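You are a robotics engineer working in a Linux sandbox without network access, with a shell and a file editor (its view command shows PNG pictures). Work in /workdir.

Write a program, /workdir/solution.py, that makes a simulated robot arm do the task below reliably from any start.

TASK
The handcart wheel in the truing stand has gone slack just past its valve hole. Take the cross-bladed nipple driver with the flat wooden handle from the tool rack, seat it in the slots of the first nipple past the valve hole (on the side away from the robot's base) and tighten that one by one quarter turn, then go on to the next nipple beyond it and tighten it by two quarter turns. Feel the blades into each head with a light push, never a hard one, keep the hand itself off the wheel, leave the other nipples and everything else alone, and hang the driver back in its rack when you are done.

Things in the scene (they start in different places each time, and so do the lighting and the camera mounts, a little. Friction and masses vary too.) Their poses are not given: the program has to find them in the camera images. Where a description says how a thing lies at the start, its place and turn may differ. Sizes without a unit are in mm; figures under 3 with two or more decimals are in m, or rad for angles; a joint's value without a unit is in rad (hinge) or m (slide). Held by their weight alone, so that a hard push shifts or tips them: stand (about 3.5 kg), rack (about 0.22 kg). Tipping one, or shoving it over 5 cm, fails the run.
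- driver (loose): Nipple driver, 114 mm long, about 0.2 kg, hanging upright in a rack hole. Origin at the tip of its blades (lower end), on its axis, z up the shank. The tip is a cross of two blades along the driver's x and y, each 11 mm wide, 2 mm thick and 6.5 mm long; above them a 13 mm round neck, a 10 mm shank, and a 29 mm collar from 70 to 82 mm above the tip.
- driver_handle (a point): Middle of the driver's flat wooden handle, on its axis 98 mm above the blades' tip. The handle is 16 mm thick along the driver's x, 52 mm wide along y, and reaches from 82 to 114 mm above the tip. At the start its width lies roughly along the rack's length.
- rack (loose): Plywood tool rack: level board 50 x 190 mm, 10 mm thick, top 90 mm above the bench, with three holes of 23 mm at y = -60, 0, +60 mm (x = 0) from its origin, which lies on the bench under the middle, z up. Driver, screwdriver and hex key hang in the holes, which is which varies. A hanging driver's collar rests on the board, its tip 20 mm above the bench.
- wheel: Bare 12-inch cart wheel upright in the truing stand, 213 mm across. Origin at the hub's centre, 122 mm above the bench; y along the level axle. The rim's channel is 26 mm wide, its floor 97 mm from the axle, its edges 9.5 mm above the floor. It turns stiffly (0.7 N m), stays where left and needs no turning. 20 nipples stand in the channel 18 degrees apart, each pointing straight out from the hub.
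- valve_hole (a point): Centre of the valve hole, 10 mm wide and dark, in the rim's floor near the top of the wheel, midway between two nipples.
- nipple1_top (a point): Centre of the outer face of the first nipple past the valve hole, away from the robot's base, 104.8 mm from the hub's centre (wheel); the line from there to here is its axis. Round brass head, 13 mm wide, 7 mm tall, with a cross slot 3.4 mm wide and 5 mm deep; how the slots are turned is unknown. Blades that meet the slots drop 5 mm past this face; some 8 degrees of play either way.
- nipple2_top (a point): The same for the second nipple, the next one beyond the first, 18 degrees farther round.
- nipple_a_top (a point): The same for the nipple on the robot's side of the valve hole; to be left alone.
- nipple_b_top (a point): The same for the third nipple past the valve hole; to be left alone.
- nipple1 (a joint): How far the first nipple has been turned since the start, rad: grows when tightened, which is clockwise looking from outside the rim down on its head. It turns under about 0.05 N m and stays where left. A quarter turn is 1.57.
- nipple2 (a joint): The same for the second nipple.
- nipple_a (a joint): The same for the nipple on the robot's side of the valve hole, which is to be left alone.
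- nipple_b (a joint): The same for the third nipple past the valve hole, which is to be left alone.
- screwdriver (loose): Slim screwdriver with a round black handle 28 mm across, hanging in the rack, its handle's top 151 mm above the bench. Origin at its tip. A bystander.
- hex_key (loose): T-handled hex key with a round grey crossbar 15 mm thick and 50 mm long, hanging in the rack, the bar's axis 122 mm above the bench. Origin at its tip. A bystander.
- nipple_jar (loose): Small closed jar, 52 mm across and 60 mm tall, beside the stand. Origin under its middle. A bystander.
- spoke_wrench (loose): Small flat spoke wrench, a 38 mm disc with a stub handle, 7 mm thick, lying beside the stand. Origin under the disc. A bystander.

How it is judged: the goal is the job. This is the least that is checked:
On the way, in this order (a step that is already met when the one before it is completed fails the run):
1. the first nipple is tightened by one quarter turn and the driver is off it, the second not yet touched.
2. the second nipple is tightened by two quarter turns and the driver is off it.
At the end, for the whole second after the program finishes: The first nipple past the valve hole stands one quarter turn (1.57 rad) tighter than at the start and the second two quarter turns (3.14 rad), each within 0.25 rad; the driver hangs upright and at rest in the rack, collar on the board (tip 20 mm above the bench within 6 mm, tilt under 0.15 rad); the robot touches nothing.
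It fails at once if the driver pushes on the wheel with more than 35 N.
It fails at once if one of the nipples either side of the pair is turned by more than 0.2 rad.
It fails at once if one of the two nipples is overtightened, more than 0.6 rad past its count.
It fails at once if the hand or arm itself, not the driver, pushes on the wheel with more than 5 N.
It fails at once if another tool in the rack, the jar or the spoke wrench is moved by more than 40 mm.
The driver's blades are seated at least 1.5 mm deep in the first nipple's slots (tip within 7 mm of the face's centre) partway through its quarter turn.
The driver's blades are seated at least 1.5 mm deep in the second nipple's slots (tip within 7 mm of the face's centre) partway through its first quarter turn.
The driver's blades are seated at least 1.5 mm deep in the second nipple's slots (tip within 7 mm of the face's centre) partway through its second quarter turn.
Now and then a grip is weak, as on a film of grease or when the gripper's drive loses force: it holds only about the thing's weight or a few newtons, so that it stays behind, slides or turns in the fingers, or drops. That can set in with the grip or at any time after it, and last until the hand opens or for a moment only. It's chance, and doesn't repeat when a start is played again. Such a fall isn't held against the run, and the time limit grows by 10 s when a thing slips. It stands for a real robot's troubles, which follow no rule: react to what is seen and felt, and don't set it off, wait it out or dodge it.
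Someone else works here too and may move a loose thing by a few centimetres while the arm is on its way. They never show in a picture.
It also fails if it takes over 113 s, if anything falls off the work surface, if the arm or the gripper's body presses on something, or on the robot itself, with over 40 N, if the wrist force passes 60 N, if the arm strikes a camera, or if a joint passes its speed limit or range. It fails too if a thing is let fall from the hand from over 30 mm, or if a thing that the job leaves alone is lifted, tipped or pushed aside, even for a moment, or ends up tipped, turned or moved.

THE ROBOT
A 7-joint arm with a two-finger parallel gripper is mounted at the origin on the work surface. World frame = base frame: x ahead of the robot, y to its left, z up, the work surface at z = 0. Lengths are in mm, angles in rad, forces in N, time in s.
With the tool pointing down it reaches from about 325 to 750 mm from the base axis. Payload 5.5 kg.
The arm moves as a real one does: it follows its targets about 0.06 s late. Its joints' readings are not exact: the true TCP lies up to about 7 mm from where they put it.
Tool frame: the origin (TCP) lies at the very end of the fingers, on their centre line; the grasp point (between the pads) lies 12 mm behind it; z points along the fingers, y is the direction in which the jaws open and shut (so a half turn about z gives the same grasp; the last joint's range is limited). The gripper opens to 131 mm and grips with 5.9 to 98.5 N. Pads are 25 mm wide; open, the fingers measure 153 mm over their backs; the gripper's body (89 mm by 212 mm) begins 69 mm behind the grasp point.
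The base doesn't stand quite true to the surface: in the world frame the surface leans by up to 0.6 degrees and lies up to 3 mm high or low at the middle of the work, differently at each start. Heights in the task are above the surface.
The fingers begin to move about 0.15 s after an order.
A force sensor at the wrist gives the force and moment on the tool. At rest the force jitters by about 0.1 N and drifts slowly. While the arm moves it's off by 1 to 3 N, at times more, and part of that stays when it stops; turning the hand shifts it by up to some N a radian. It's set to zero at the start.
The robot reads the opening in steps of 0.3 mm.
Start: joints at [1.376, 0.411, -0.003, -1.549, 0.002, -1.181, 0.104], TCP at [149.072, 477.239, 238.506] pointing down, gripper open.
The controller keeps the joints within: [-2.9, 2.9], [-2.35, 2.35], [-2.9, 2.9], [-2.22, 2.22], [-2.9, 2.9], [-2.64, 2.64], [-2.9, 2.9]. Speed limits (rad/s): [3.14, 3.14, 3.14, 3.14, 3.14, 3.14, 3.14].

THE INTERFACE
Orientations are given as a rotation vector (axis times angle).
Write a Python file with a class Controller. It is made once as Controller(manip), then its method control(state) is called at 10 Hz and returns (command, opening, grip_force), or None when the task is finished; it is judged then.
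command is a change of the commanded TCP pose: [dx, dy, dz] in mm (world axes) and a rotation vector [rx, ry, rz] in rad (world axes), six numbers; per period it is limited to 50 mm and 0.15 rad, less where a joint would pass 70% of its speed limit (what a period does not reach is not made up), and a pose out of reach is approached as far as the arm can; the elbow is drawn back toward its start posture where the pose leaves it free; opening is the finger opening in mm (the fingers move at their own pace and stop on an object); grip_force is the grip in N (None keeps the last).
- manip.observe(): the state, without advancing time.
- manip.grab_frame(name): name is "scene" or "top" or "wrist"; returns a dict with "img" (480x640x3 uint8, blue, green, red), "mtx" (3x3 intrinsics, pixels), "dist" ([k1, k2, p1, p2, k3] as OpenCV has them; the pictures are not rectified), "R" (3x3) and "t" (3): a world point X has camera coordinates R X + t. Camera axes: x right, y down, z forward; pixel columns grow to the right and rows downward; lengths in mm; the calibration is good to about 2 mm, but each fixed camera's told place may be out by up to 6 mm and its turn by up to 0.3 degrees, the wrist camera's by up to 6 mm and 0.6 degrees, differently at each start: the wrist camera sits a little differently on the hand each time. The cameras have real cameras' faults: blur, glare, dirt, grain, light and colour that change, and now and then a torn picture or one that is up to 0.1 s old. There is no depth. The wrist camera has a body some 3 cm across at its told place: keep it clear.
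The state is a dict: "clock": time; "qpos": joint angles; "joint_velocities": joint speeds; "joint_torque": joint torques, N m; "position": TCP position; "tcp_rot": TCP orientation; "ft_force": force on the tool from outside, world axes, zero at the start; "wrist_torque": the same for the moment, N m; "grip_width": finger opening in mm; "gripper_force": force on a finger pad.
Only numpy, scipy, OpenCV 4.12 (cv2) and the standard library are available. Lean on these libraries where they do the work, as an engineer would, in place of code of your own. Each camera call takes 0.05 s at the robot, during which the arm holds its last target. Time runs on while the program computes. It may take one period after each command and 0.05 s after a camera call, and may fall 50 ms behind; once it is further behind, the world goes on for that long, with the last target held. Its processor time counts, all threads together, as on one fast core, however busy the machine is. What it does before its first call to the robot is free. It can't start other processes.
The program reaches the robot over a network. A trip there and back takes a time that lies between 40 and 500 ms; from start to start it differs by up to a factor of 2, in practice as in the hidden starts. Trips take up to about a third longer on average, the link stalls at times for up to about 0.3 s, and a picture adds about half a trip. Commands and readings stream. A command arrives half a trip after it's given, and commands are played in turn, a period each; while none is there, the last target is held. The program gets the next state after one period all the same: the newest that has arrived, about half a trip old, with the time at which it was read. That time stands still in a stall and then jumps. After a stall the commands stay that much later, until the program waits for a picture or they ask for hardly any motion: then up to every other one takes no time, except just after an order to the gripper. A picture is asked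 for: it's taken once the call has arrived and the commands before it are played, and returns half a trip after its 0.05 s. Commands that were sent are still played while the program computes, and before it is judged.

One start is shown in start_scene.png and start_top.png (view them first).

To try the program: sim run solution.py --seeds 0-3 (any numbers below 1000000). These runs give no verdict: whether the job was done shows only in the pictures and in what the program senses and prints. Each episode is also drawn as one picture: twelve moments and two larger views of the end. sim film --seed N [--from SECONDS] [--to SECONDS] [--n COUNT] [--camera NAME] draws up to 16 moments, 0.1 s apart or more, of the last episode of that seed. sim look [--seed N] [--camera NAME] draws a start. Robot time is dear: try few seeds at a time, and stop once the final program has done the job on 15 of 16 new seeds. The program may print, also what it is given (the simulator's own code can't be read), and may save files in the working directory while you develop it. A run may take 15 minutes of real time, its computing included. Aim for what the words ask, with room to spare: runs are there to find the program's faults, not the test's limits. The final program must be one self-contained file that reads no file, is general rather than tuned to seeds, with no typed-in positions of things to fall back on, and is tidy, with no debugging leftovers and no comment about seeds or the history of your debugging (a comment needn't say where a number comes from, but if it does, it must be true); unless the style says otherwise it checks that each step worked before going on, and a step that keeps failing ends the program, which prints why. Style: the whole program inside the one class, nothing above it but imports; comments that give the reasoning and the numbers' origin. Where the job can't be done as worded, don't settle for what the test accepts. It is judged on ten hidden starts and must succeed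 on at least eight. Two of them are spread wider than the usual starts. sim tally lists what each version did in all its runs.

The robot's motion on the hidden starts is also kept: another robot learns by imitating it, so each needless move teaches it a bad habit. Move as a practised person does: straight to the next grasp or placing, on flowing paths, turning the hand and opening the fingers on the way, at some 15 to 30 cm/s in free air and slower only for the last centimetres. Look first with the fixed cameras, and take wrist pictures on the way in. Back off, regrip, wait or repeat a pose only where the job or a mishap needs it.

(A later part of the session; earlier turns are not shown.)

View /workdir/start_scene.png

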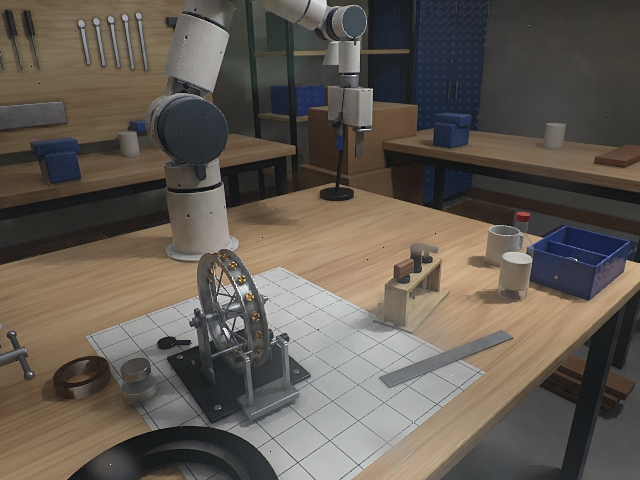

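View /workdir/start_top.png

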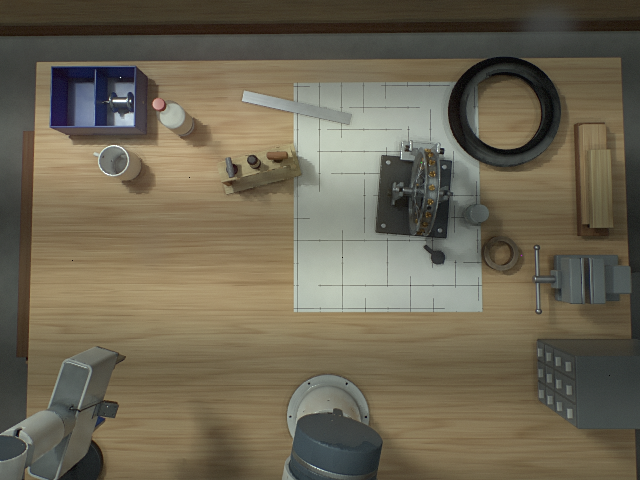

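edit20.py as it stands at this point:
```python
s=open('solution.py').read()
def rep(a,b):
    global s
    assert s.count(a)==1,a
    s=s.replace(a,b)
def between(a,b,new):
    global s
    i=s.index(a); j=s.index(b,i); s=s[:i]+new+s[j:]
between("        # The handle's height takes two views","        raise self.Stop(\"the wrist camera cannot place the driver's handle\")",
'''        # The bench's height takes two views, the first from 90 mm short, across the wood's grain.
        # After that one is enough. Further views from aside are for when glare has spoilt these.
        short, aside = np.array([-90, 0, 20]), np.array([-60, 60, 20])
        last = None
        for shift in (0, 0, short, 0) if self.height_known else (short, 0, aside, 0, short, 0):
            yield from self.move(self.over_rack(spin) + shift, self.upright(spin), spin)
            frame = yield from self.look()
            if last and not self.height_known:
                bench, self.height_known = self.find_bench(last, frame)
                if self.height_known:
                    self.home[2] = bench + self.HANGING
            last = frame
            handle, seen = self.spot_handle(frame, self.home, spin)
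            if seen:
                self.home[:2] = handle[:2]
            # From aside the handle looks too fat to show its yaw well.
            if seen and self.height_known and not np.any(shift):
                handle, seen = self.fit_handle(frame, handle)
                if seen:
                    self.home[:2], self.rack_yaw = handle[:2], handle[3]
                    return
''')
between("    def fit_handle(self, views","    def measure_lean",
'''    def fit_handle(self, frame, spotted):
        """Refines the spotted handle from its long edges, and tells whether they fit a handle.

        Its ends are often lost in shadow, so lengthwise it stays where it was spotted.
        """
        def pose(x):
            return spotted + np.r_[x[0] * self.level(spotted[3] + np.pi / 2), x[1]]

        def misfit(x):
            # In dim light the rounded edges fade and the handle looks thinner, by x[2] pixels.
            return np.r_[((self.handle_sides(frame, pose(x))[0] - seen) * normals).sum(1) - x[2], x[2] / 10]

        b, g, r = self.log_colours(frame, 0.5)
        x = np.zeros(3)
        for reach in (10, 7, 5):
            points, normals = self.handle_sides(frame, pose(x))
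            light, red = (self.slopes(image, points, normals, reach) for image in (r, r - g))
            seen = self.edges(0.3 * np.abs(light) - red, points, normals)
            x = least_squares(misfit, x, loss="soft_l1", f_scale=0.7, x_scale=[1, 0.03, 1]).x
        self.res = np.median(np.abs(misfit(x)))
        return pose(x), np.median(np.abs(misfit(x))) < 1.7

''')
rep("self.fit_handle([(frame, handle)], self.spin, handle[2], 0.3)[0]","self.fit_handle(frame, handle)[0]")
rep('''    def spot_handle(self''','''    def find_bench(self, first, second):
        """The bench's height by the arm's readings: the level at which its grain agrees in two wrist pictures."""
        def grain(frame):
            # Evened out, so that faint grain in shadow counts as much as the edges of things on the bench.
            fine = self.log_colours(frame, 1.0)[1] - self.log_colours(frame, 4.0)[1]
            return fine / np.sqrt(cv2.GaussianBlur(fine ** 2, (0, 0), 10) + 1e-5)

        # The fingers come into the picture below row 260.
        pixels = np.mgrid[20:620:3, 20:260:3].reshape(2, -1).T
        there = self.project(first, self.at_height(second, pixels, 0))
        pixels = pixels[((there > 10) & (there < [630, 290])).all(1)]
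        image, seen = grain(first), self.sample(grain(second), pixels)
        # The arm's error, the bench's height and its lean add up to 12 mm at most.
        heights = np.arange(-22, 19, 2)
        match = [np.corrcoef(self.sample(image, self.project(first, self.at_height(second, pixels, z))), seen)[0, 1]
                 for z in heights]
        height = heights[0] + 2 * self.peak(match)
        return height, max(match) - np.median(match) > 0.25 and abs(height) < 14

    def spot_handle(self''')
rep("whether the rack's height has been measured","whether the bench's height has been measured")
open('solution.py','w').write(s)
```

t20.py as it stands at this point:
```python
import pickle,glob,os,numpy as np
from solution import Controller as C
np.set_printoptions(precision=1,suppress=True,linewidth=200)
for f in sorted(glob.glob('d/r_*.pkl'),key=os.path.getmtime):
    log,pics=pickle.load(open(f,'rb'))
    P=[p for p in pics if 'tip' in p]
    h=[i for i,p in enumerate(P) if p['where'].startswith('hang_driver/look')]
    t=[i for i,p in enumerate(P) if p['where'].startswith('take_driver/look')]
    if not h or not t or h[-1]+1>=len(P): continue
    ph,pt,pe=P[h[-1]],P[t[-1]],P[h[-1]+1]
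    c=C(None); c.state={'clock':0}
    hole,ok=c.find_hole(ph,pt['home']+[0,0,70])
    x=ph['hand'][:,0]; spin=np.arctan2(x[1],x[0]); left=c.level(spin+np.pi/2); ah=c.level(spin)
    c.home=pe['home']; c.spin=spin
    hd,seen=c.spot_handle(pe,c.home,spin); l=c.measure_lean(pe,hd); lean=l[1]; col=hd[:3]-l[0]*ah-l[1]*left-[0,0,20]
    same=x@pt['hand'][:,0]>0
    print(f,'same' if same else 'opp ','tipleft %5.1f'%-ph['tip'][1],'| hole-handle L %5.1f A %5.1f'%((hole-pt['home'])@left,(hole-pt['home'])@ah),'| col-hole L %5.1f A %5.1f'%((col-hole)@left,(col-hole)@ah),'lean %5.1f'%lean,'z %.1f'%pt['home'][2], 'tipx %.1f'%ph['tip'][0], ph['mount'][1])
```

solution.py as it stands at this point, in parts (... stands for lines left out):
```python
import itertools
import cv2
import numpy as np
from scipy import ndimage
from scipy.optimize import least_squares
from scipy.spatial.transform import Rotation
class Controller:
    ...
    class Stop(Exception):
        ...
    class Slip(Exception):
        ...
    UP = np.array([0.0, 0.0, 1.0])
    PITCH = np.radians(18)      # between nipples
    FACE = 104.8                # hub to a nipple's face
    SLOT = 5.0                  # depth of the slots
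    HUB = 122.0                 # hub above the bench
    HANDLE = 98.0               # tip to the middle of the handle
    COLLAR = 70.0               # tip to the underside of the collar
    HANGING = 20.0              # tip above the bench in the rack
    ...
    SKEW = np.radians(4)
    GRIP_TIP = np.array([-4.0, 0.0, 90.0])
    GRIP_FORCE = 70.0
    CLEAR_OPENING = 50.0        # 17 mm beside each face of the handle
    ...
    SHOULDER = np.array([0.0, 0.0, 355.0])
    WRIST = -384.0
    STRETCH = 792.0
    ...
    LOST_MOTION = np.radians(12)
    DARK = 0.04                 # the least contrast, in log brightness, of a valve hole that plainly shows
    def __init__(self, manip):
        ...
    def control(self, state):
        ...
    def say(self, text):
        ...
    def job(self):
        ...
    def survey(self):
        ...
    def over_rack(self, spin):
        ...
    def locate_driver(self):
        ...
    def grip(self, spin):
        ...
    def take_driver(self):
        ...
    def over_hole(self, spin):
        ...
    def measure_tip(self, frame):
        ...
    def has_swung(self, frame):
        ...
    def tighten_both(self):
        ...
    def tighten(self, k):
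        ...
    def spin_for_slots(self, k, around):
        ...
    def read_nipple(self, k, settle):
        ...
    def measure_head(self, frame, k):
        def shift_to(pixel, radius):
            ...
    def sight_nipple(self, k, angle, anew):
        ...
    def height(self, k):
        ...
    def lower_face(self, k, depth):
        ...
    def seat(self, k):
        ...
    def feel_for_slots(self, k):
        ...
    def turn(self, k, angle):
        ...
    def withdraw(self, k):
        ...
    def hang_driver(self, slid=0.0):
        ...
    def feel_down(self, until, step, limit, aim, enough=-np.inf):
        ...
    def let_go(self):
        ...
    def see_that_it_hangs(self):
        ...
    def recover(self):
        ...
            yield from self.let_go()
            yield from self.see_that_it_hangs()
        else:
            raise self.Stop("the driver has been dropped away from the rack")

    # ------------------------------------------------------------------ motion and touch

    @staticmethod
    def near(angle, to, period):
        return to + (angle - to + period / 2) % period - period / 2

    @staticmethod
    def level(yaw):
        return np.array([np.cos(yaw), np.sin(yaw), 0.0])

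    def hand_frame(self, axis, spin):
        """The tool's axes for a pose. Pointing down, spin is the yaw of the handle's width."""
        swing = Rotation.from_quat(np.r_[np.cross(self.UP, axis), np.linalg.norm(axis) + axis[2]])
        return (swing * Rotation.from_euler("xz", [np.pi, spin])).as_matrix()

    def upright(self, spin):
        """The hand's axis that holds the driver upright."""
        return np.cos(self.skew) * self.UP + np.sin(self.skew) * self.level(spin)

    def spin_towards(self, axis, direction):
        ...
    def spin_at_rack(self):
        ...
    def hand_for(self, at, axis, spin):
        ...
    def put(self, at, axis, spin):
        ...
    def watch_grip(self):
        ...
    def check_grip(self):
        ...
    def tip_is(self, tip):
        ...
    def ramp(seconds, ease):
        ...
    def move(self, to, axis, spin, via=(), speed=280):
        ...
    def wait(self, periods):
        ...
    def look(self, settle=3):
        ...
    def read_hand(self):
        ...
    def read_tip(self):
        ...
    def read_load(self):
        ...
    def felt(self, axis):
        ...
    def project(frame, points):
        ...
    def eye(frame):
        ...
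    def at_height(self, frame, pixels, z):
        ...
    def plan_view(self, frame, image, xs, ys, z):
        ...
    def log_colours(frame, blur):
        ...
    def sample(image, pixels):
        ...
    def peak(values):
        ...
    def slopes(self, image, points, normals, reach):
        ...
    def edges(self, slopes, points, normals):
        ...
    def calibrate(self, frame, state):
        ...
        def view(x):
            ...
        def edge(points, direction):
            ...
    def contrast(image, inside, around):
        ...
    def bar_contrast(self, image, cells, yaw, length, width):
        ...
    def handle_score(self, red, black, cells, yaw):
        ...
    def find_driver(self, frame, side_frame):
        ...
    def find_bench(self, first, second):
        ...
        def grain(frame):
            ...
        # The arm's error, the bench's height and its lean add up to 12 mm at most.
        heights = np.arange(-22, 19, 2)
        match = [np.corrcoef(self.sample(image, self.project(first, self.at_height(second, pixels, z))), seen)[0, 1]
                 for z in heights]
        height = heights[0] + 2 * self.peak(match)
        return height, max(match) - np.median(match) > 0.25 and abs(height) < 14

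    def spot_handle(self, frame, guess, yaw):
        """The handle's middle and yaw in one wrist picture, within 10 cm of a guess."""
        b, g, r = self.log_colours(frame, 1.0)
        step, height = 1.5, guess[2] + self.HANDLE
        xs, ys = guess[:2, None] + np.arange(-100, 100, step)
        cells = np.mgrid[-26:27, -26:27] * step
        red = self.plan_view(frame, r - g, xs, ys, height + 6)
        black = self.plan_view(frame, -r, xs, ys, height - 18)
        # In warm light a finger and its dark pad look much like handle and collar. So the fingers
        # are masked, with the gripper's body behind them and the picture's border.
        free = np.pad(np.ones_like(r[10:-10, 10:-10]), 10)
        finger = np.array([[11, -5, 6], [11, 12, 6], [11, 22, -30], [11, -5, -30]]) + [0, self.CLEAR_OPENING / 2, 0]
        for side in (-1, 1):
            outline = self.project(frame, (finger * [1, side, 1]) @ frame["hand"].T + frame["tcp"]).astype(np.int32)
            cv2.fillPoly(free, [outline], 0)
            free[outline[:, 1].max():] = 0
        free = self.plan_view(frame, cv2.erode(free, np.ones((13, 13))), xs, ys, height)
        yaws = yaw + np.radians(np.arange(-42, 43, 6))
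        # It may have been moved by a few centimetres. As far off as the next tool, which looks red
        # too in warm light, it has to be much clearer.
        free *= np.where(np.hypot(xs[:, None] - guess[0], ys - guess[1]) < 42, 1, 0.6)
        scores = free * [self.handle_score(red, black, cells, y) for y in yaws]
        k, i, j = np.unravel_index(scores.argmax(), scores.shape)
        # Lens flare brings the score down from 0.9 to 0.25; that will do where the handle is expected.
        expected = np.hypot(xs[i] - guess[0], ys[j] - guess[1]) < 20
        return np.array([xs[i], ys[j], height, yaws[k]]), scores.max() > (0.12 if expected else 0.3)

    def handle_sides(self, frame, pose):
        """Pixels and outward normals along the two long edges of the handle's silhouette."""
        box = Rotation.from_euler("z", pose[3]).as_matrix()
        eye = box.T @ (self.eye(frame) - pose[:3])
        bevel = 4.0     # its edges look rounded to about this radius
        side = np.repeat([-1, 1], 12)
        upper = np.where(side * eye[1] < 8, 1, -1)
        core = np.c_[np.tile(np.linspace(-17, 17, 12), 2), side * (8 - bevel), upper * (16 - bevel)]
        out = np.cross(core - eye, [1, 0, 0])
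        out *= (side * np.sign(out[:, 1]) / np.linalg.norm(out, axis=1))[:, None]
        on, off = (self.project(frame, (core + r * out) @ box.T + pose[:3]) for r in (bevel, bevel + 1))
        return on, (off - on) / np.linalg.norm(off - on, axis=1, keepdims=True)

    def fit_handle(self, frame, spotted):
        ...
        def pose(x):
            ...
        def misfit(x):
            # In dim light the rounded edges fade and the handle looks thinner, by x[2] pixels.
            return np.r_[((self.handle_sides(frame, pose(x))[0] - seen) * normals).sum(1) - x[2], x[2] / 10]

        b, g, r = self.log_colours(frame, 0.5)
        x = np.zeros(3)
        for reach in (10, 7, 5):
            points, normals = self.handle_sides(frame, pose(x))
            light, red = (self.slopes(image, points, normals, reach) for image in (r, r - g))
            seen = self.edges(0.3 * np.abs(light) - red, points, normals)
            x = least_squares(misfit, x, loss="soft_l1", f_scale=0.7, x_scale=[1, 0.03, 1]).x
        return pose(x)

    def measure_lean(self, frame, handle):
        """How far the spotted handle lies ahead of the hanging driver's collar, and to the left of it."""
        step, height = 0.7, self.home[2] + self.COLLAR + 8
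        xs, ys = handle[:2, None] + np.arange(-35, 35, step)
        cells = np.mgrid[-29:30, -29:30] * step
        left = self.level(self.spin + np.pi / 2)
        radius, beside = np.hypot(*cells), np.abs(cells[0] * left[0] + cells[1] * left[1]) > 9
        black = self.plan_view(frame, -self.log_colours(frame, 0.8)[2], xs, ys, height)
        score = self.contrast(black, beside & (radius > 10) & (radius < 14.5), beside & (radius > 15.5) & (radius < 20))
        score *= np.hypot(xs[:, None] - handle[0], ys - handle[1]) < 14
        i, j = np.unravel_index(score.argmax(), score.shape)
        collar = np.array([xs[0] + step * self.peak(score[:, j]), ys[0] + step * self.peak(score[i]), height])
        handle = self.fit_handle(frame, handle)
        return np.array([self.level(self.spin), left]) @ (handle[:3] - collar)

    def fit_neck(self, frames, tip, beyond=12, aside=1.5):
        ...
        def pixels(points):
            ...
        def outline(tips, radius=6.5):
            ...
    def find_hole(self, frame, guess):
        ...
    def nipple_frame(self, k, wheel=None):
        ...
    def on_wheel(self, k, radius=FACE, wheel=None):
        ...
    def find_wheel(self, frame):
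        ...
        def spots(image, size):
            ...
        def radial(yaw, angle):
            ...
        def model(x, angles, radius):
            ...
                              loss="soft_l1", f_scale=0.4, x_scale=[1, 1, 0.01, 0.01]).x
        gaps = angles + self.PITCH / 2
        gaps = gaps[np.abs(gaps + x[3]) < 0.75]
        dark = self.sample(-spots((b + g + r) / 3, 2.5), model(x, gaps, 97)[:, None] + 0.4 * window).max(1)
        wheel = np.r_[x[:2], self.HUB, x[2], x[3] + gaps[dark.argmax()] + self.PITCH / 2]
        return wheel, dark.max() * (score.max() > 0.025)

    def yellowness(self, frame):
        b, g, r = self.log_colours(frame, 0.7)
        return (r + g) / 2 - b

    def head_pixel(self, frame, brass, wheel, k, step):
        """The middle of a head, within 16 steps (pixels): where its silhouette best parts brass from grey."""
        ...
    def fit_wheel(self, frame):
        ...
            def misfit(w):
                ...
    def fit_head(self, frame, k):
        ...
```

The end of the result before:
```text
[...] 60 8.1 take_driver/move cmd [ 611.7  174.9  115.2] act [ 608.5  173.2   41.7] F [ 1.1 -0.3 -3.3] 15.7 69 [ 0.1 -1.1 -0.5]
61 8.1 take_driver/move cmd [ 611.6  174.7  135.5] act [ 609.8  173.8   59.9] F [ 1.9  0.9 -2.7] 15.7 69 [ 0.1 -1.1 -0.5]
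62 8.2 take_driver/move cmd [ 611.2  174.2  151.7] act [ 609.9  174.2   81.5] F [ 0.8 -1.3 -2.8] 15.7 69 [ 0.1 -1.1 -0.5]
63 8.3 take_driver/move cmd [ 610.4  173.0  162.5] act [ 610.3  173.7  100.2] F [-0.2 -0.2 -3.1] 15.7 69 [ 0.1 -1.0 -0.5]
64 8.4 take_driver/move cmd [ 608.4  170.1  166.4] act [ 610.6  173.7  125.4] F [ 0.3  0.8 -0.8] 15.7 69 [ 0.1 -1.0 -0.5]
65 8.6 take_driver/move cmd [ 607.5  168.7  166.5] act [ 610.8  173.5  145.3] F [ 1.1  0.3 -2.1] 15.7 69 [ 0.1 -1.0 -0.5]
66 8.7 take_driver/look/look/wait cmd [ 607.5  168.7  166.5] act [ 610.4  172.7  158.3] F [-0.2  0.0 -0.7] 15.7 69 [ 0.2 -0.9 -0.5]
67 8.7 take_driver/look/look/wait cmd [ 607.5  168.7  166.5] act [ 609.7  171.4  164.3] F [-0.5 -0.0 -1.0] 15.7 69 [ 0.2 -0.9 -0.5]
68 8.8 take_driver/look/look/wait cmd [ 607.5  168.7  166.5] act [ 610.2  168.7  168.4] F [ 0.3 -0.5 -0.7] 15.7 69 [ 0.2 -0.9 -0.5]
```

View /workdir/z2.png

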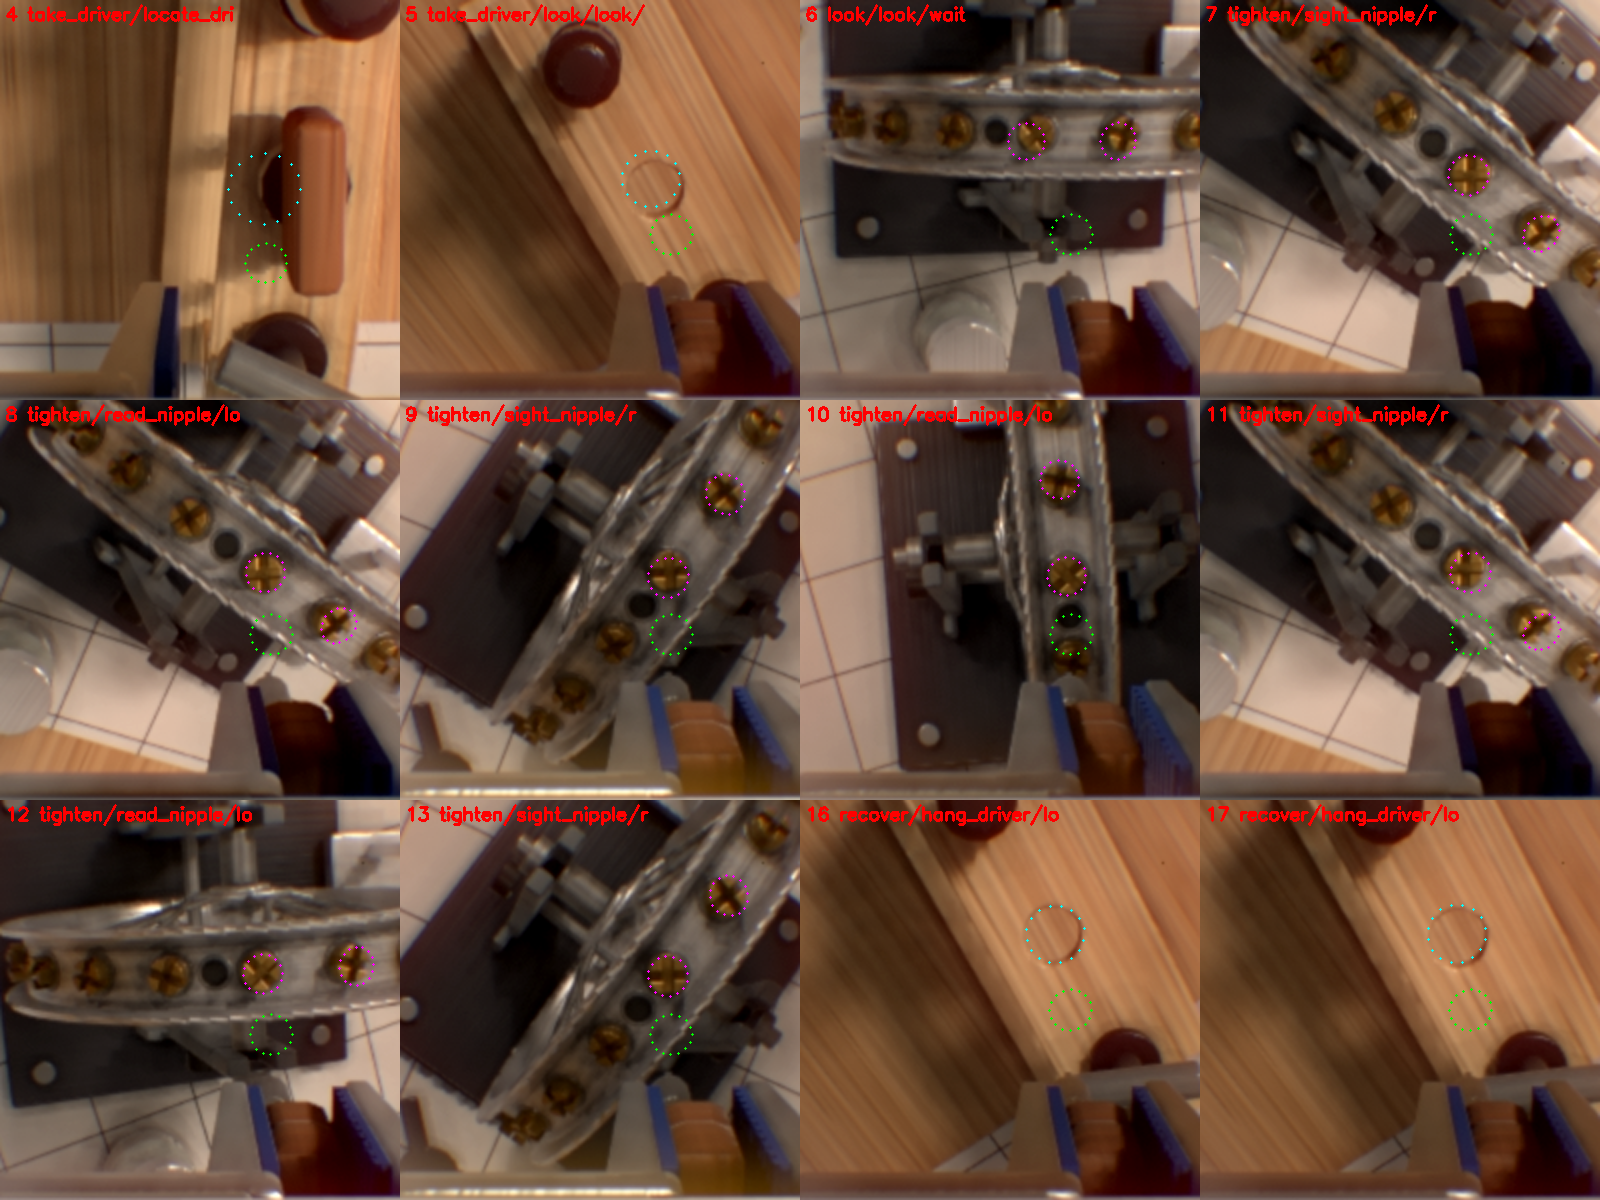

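```bash
cd /workdir && cat > t30.py <<'E'
import pickle,sys,numpy as np,cv2
from solution import Controller as C
np.set_printoptions(precision=2,suppress=True,linewidth=200)
log,pics=pickle.load(open('d/r_3855.pkl','rb')); ims=[]
for p in pics[3:5]:
    c=C(None); x=p['hand'][:,0]; spin=np.arctan2(x[1],x[0])
    S=[]; old=c.handle_score
    def hs(*a): r=old(*a); S.append((r,a)); return r
    c.handle_score=hs
    g=np.r_[p['home'][:2],16.5]
    hd,seen=c.spot_handle(p,g,spin); h=c.fit_handle(p,hd); print(spin,g,hd,seen,h)
    print(np.array([s[40:95,40:95].max() for s,a in S]))
    print(np.array([c.bar_contrast(a[0],a[2],a[3],52,16)[50:85,50:85].max() for s,a in S]))
    red,black=S[0][1][:2]
    n=lambda m: cv2.cvtColor(cv2.resize(np.uint8(255*np.clip((m-np.percentile(m,1))/np.ptp(np.percentile(m,[1,99.5])),0,1)),(400,400)),cv2.COLOR_GRAY2BGR)
    im=p['img'].copy()
    for q in c.handle_sides(p,h)[0]: cv2.circle(im,tuple(int(v) for v in q),1,(0,255,0),-1)
    ims.append(np.hstack([cv2.resize(im[80:330,250:500],(400,400)),n(red),n(black)]))
cv2.imwrite('z2.png',np.vstack(ims))
E
python3 t30.py
```

View /workdir/z2.png

```text
1.5732384680304878 [615.  167.5  16.5] [609.5  166.5  114.5    2.31] True [612.   168.76 114.5    2.27]
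[0.97 0.97 0.97 0.97 0.97 0.96 0.95 0.95 0.95 0.95 0.95 0.96 0.96 0.97 0.97]
[0.42 0.42 0.42 0.42 0.43 0.48 0.51 0.53 0.52 0.51 0.49 0.47 0.46 0.44 0.41]
1.5718976425882276 [608.  168.   16.5] [610.   176.   114.5    1.26] True [612.   175.35 114.5    0.98]
[0.89 0.9  0.91 0.91 0.92 0.91 0.91 0.9  0.9  0.9  0.9  0.89 0.88 0.87 0.87]
[0.24 0.27 0.29 0.31 0.32 0.34 0.35 0.36 0.36 0.35 0.34 0.31 0.29 0.26 0.24]
```

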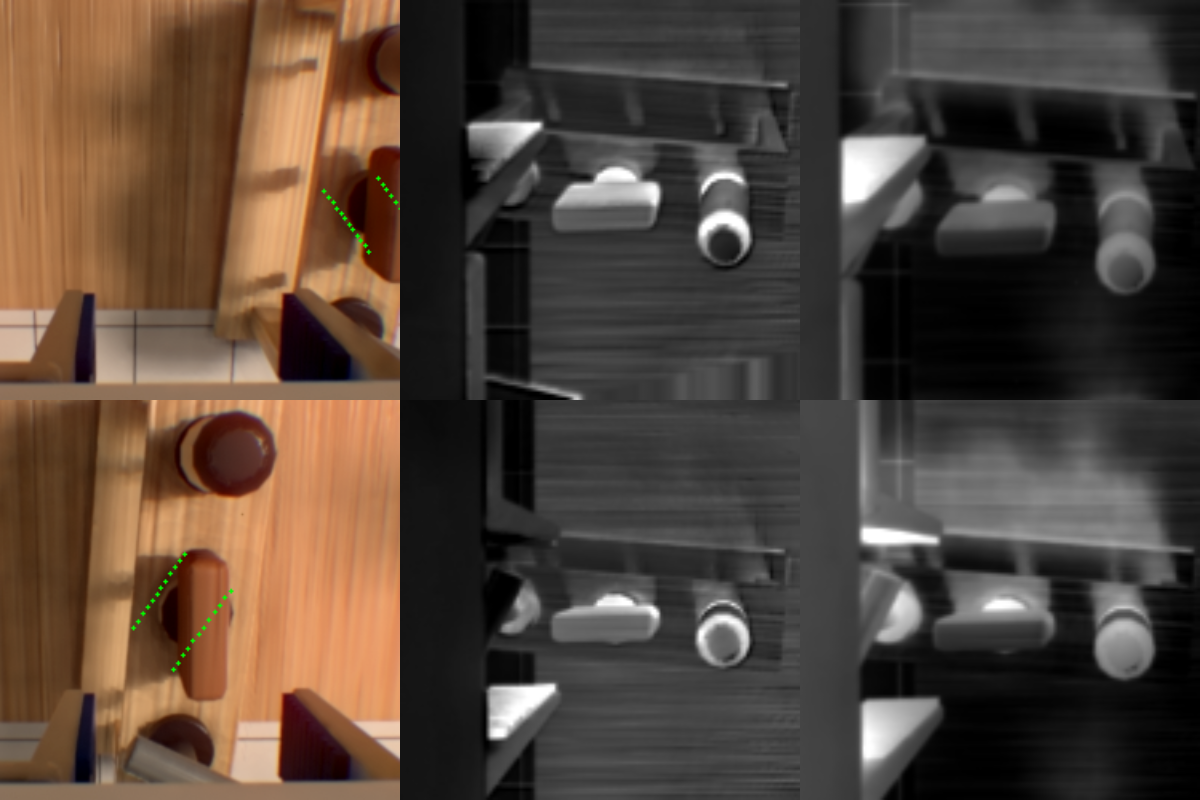

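```bash
cd /workdir && cat > t31.py <<'E'
import pickle,glob,os,numpy as np
out=[]
for f in sorted(glob.glob('d/r_*.pkl'),key=os.path.getmtime):
    log,pics=pickle.load(open(f,'rb'))
    P=[p for p in pics if 'tip' in p]
    z=P[-1]['home'][2]
    from solution import Controller as C
    c=C(None)
    for p in P:
        w=p['where']
        if not('locate' in w or 'hangs' in w or 'let_go' in w): continue
        q=dict(p); q['home']=np.r_[p['home'][:2],z]; q['key']=f[4:-4]
        u=c.project(p,q['home']+[0,0,98]); q['aside']=bool(abs(u[0]-360)>45); out.append(q)
pickle.dump(out,open('d/H.pkl','wb')); print(len(out),sum(q['aside'] for q in out))
E
python3 t31.py; cat > t32.py <<'E'
import pickle,sys,numpy as np,cv2,importlib
H=[p for p in pickle.load(open('d/H.pkl','rb')) if p['aside']==(len(sys.argv)>2)]
C=importlib.import_module(sys.argv[1]).Controller
ims=[]; R=[]
for n,p in enumerate(H):
    c=C(None); x=p['hand'][:,0]; spin=np.arctan2(x[1],x[0])
    hd,seen=c.spot_handle(p,p['home'],spin); h=c.fit_handle(p,hd); R.append((hd,h,seen))
    u,v=np.clip(c.project(p,h[:3]).astype(int),[40,55],[600,420]); S=2
    im=cv2.resize(p['img'][v-55:v+55,u-40:u+40],None,fx=S,fy=S,interpolation=cv2.INTER_CUBIC)
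    im=np.uint8(np.clip(im*(130/np.median(im.max(2))),0,255))
    def dots(pts,col):
        for q in pts: cv2.circle(im,(int((q[0]-u+40.5)*S),int((q[1]-v+55.5)*S)),1,col,-1)
    dots(c.handle_sides(p,hd)[0][::3],(255,255,0)); dots(c.handle_sides(p,h)[0][[0,3,6,9,11,12,15,18,21,23]],(0,255,0))
    dots(c.project(p,[h[:3]+[0,0,14]+s*25*c.level(h[3]) for s in(-1,1)]),(255,0,255))
    cv2.putText(im,'%d %s %s'%(n,p['key'],'' if seen else 'X'),(2,12),0,.45,(0,255,255),1); ims.append(im)
while len(ims)%12: ims.append(ims[0]*0)
cv2.imwrite('z2.png',np.vstack([np.hstack(ims[i:i+12]) for i in range(0,len(ims),12)]))
pickle.dump(R,open('d/R_%s.pkl'%sys.argv[1],'wb'))
E
cp solution.py v9.py
python3 - <<'E'
s=open('solution.py').read()
a="        red = self.plan_view(frame, r - g, xs, ys, height + 6)\n"
assert a in s
s=s.replace(a,"        red = self.plan_view(frame, self.redness(frame, 1.0), xs, ys, height + 6)\n")
s=s.replace("(self.slopes(image, points, normals, reach) for image in (r, r - g))","(self.slopes(image, points, normals, reach) for image in (r, self.redness(frame, 0.5)))")
s=s.replace('''    def yellowness(self''','''    def redness(self, frame, blur):
        b, g, r = np.log(cv2.GaussianBlur(frame["img"].astype(np.float32), (0, 0), blur) + 0.4 * np.median(frame["img"][:260, :, 1])).transpose(2, 0, 1)
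        return 1.5 * (r - g + 0.3 * (g - b))

    def yellowness(self''')
open('va.py','w').write(s)
E
python3 t32.py v9; cp z2.png z3.png; python3 t32.py va
```

View /workdir/z3.png

View /workdir/z2.png

```text
86 27
```

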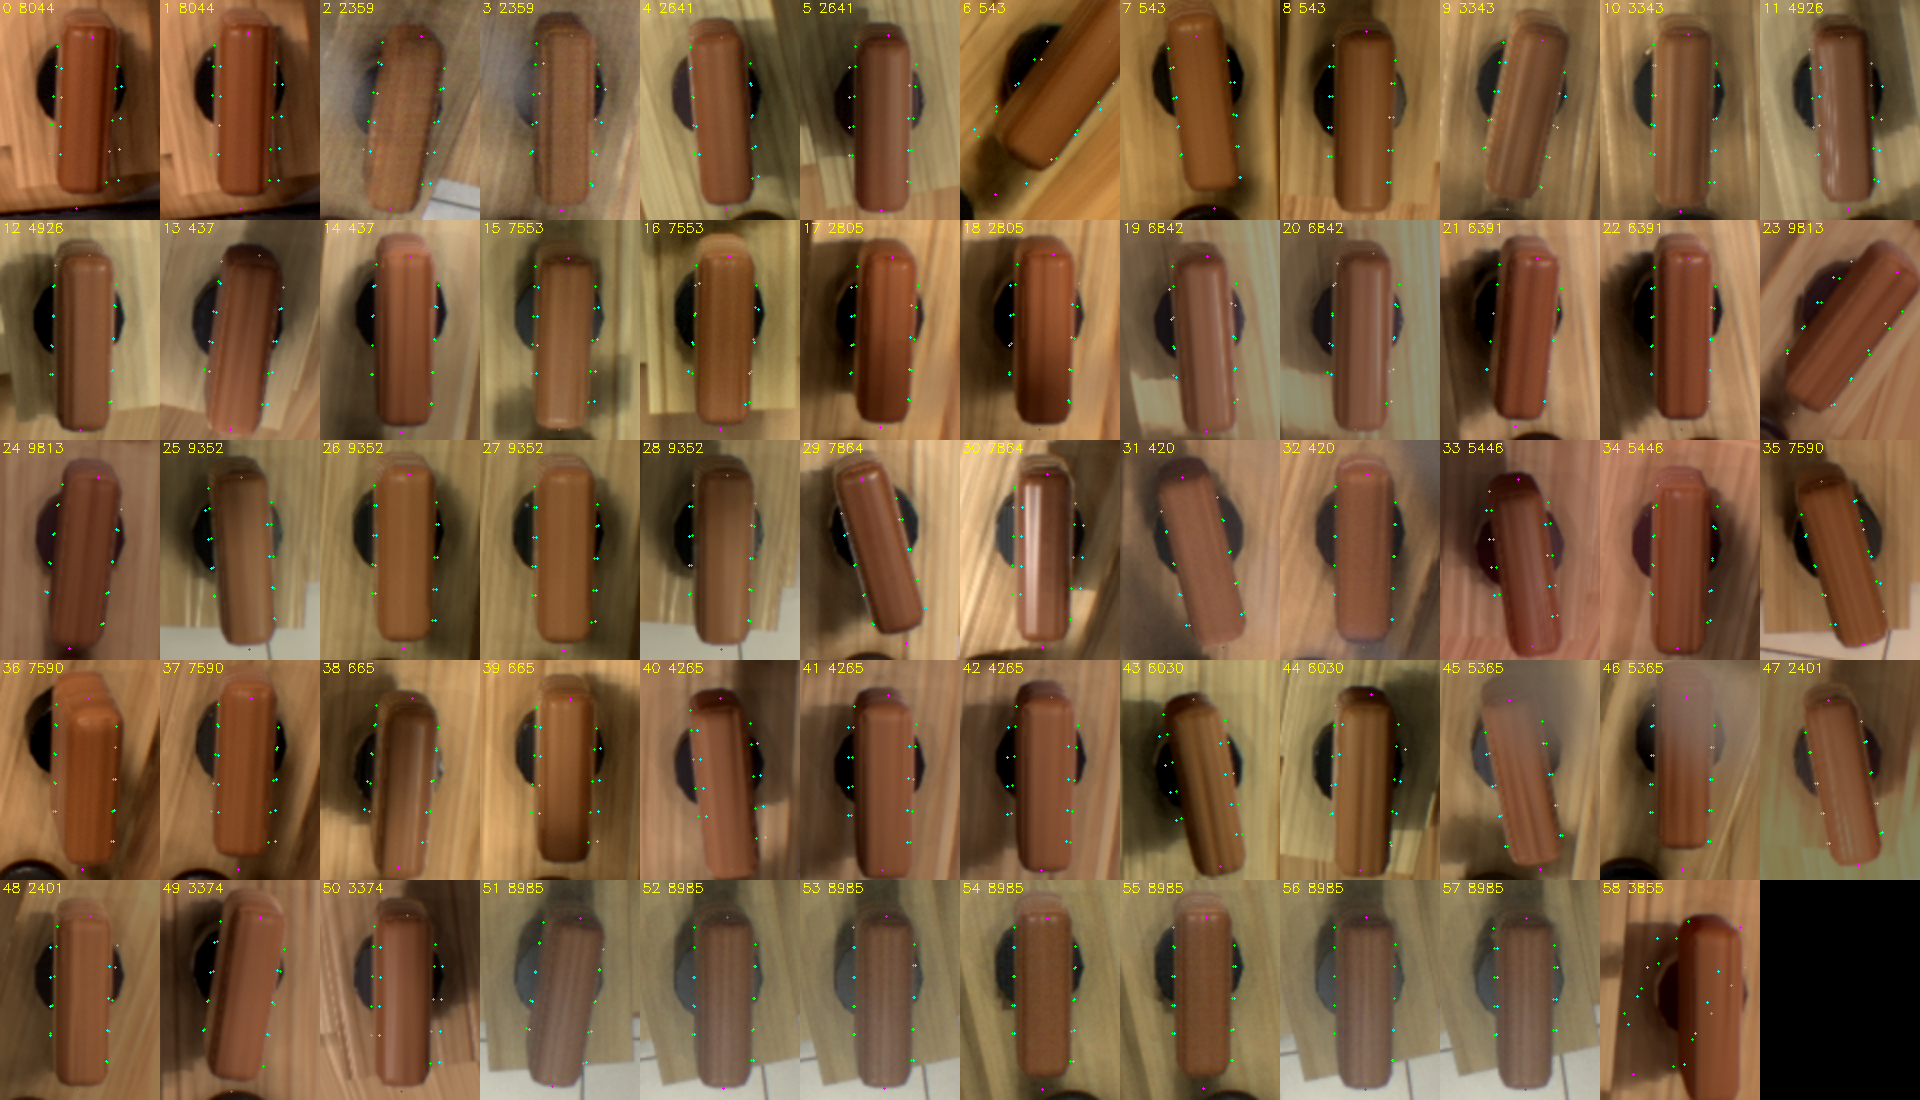

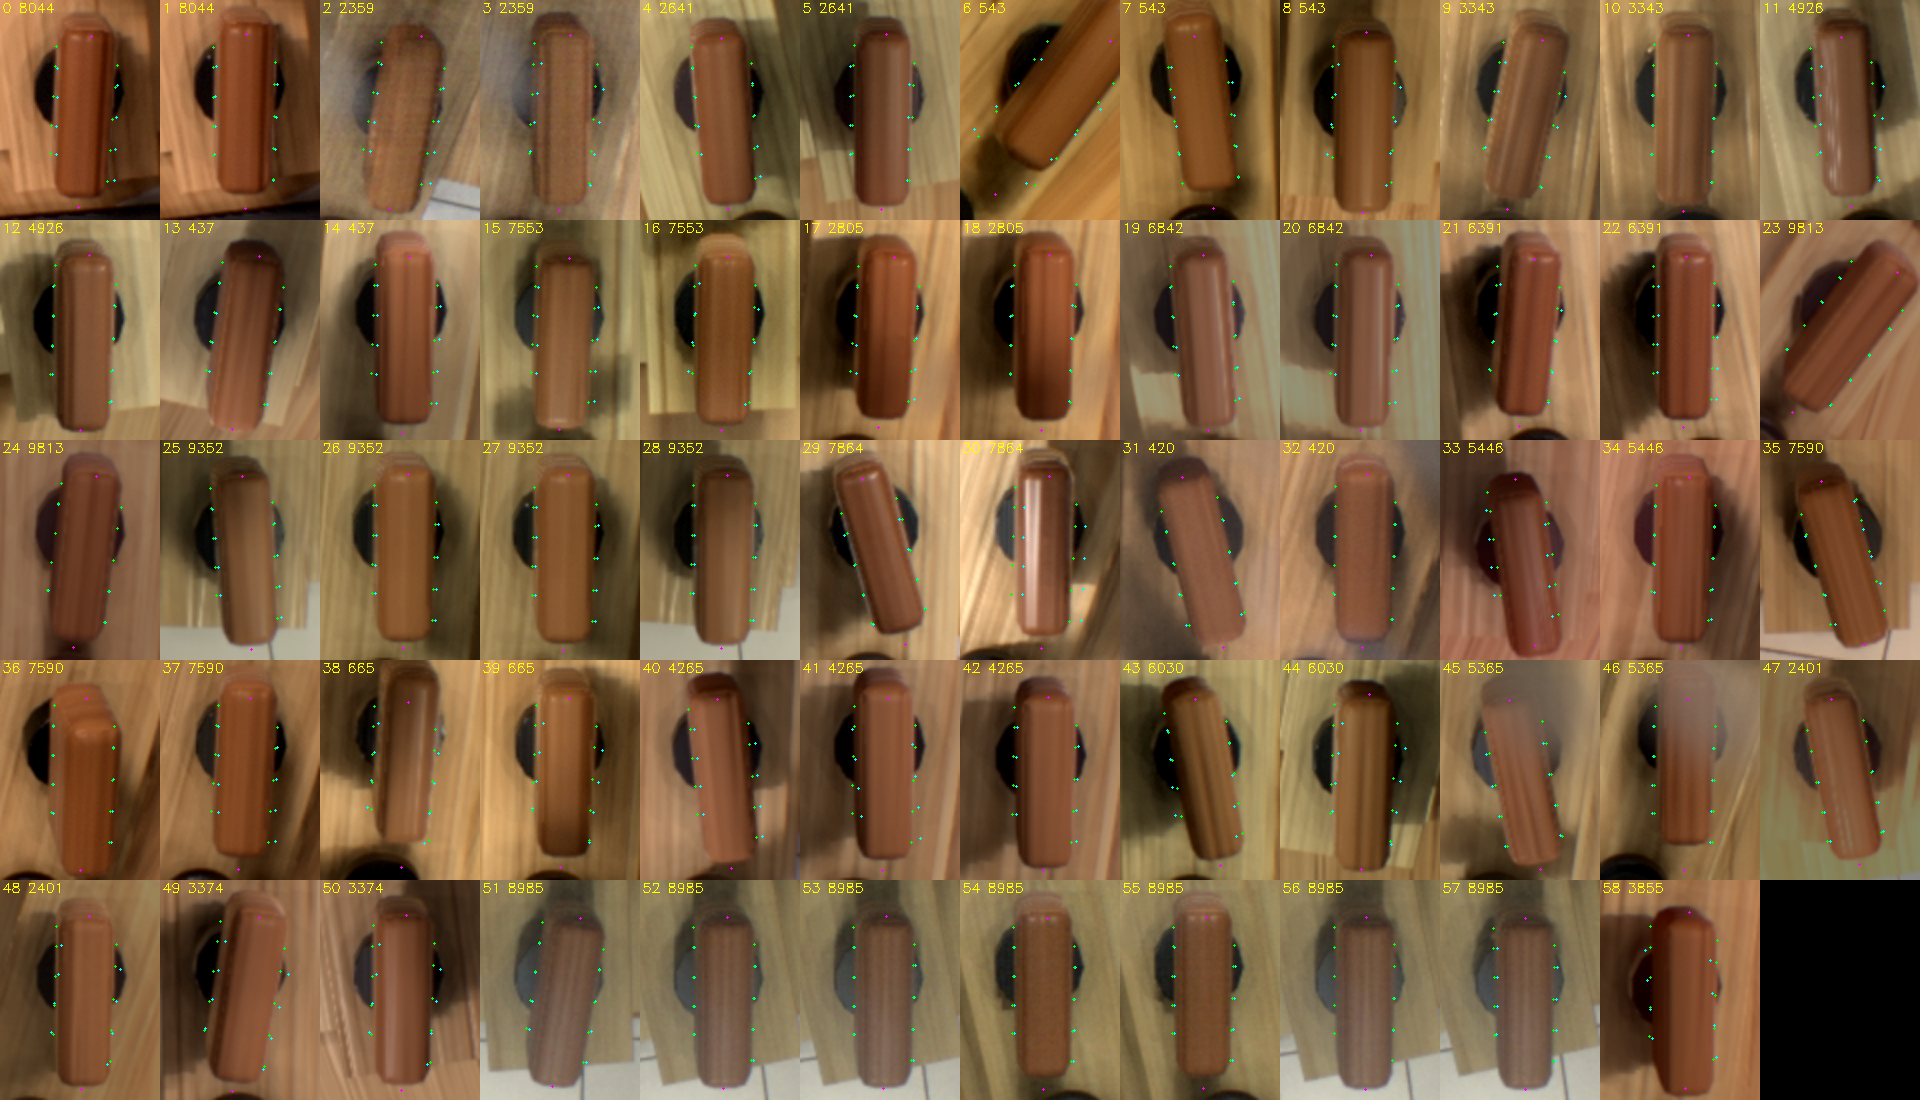

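```bash
cd /workdir && cat > edit28.py <<'E'
exec(open('edit20.py').read().split('between("        # The handle')[0].replace("open('solution.py')","open('v9.py')"))
rep("        red = self.plan_view(frame, r - g, xs, ys, height + 6)\n","        red = self.plan_view(frame, self.redness(frame, 1.0), xs, ys, height + 6)\n")
rep("        b, g, r = self.log_colours(frame, 1.0)\n        step, height = 1.5","        r = self.log_colours(frame, 1.0)[2]\n        step, height = 1.5")
rep('''    def spot_handle(self''','''    @staticmethod
    def redness(frame, blur):
        """High on the handle. Warm light tints the black collar too, so dark pixels count for less."""
        image = cv2.GaussianBlur(frame["img"].astype(np.float32), (0, 0), blur)
        b, g, r = np.log(image + 0.4 * np.median(image[:260, :, 1])).transpose(2, 0, 1)
        return 1.5 * (r - g) + 0.45 * (g - b)

    def spot_handle(self''')
between("    def handle_sides(self","    def measure_lean",'''    def handle_outline(self, frame, pose):
        """Pixels and outward normals all round the handle's silhouette."""
        bevel = 3.5     # its edges look rounded to about this radius
        corners = np.array(list(itertools.product((-1, 1), repeat=3))) * (np.array([26, 8, 16]) - bevel)
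        pixels = self.project(frame, pose[:3] + Rotation.from_euler("z", pose[3]).apply(corners))
        hull = cv2.convexHull(pixels.astype(np.float32))[:, 0]
        sides = np.roll(hull, -1, 0) - hull
        lengths = np.linalg.norm(sides, axis=1)
        ends = np.cumsum(lengths)
        way = (np.arange(70) + 0.5) / 70 * ends[-1]
        i = np.searchsorted(ends, way)
        tangents = sides[i] / lengths[i, None]
        normals = tangents @ [[0, -1], [1, 0]]
        scale = frame["mtx"][0, 0] / (frame["R"] @ pose[:3] + frame["t"])[2]
        return hull[i] + (way - ends[i] + lengths[i])[:, None] * tangents + bevel * scale * normals, normals

    def fit_handle(self, frame, spotted):
        """Refines the spotted handle: the shift and yaw at which an edge, redder within, runs all round it."""
        colours, red = self.log_colours(frame, 0.7), self.redness(frame, 0.7)
        yaws = spotted[3] + np.radians(np.arange(-12, 13, 3))
        shifts, score = np.mgrid[-12:13, -12:13].transpose(1, 2, 0)[:, :, None], []
        for yaw in yaws:
            points, normals = self.handle_outline(frame, np.r_[spotted[:3], yaw])
            points = points + shifts
            across, along = (np.linalg.norm([self.sample(c, points + step) - self.sample(c, points - step)
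                                             for c in colours], axis=0)
                             for step in (1.5 * normals, 1.5 * normals @ [[0, 1], [-1, 0]]))
            redder = self.sample(red, points - 2.5 * normals) - self.sample(red, points + 2.5 * normals)
            score.append(((across - along) / (across + along + 0.1) + np.tanh(redder / 0.1)).mean(2))
        score = np.array(score)
        k, i, j = np.unravel_index(score.argmax(), score.shape)
        self.q = score.max()
        pixel = self.project(frame, spotted[:3]) + [self.peak(score[k, :, j]) - 12, self.peak(score[k, i]) - 12]
        yaw = np.interp(self.peak(score.max((1, 2))), np.arange(len(yaws)), yaws)
        return np.r_[self.at_height(frame, pixel, spotted[2])[0], yaw]

''')
open('vb.py','w').write(s)
E
python3 edit28.py; sed -e 's/    dots(c.handle_sides(p,hd).*/    dots(c.handle_outline(p,h)[0][::2],(0,255,0))/' -e "s/'' if seen else 'X'/'%.2f'%c.q+('' if seen else 'X')/" -e '/255,0,255/d' t32.py > t33.py; time python3 t33.py vb
cat > t34.py <<'E'
import pickle,glob,os,numpy as np,importlib,time
Cs=[importlib.import_module(m).Controller for m in('v9','va','vb')]; E=[]
for f in sorted(glob.glob('d/r_*.pkl'),key=os.path.getmtime):
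    log,pics=pickle.load(open(f,'rb'))
    P=[p for p in pics if 'tip' in p]
    for i,p in enumerate(P):
        if not(p['where'].startswith('take_driver/look') and i and 'locate' in P[i-1]['where']): continue
        q=P[i-1]; t,sc=Cs[0](None).fit_neck([p],p['tip'])
        if sc<0.3: continue
        ah=p['hand'][:,0]*[1,1,0]; true=p['home']+(t[0]-p['tip'][0])*ah; e=[]
        for C in Cs:
            c=C(None); x=q['hand'][:,0]; hd,seen=c.spot_handle(q,np.r_[q['home'][:2],p['home'][2]],np.arctan2(x[1],x[0])); t0=time.time(); h=c.fit_handle(q,hd); t0=time.time()-t0
            e.append((true-h[:3])@ah)
        E.append(e); print(f,np.round(e,1),'%.2f'%t0)
print(np.mean(E,0),np.std(E,0))
E
python3 t34.py
```

View /workdir/z2.png

```text
d/r_8044.pkl [3.8 2.4 2. ] 0.15
d/r_2359.pkl [-1.9 -1.9 -0.4] 0.14
d/r_2641.pkl [-0.5 -0.5 -1.2] 0.14
d/r_543.pkl [5.3 5.3 4.1] 0.14
d/r_3343.pkl [2.7 2.7 3.9] 0.14
d/r_4926.pkl [ 0.4  1.9 -1.1] 0.14
d/r_437.pkl [-2.9 -1.5 -0.7] 0.14
d/r_2805.pkl [-0.7  0.6 -1.3] 0.14
d/r_6842.pkl [-2.6 -1.2 -1.1] 0.14
d/r_6391.pkl [ 0.2  1.6 -1.5] 0.14
d/r_9352.pkl [0.8 0.7 0.4] 0.14
d/r_9352.pkl [ 0.5  0.5 -1.1] 0.14
d/r_7864.pkl [ 2.3  2.3 -1.4] 0.14
d/r_5446.pkl [-3.7 -3.7 -0.2] 0.14
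d/r_7590.pkl [-0.8 -0.8 -0.3] 0.14
d/r_665.pkl [-4.   7.3 -0.2] 0.14
d/r_4265.pkl [-3.3  1.4 -0.4] 0.14
d/r_6030.pkl [-4.1  0.5 -0.9] 0.14
d/r_5365.pkl [1.2 1.2 0.9] 0.14
d/r_2401.pkl [-1.2  0.3 -1.1] 0.14
d/r_3374.pkl [1.9 1.4 2.6] 0.14
d/r_8985.pkl [2.8 2.8 0.8] 0.15
[-0.17210908  1.05788506  0.08218958] [2.58374463 2.31141548 1.62944438]

real	0m11.679s
user	0m11.838s
sys	0m0.436s
```

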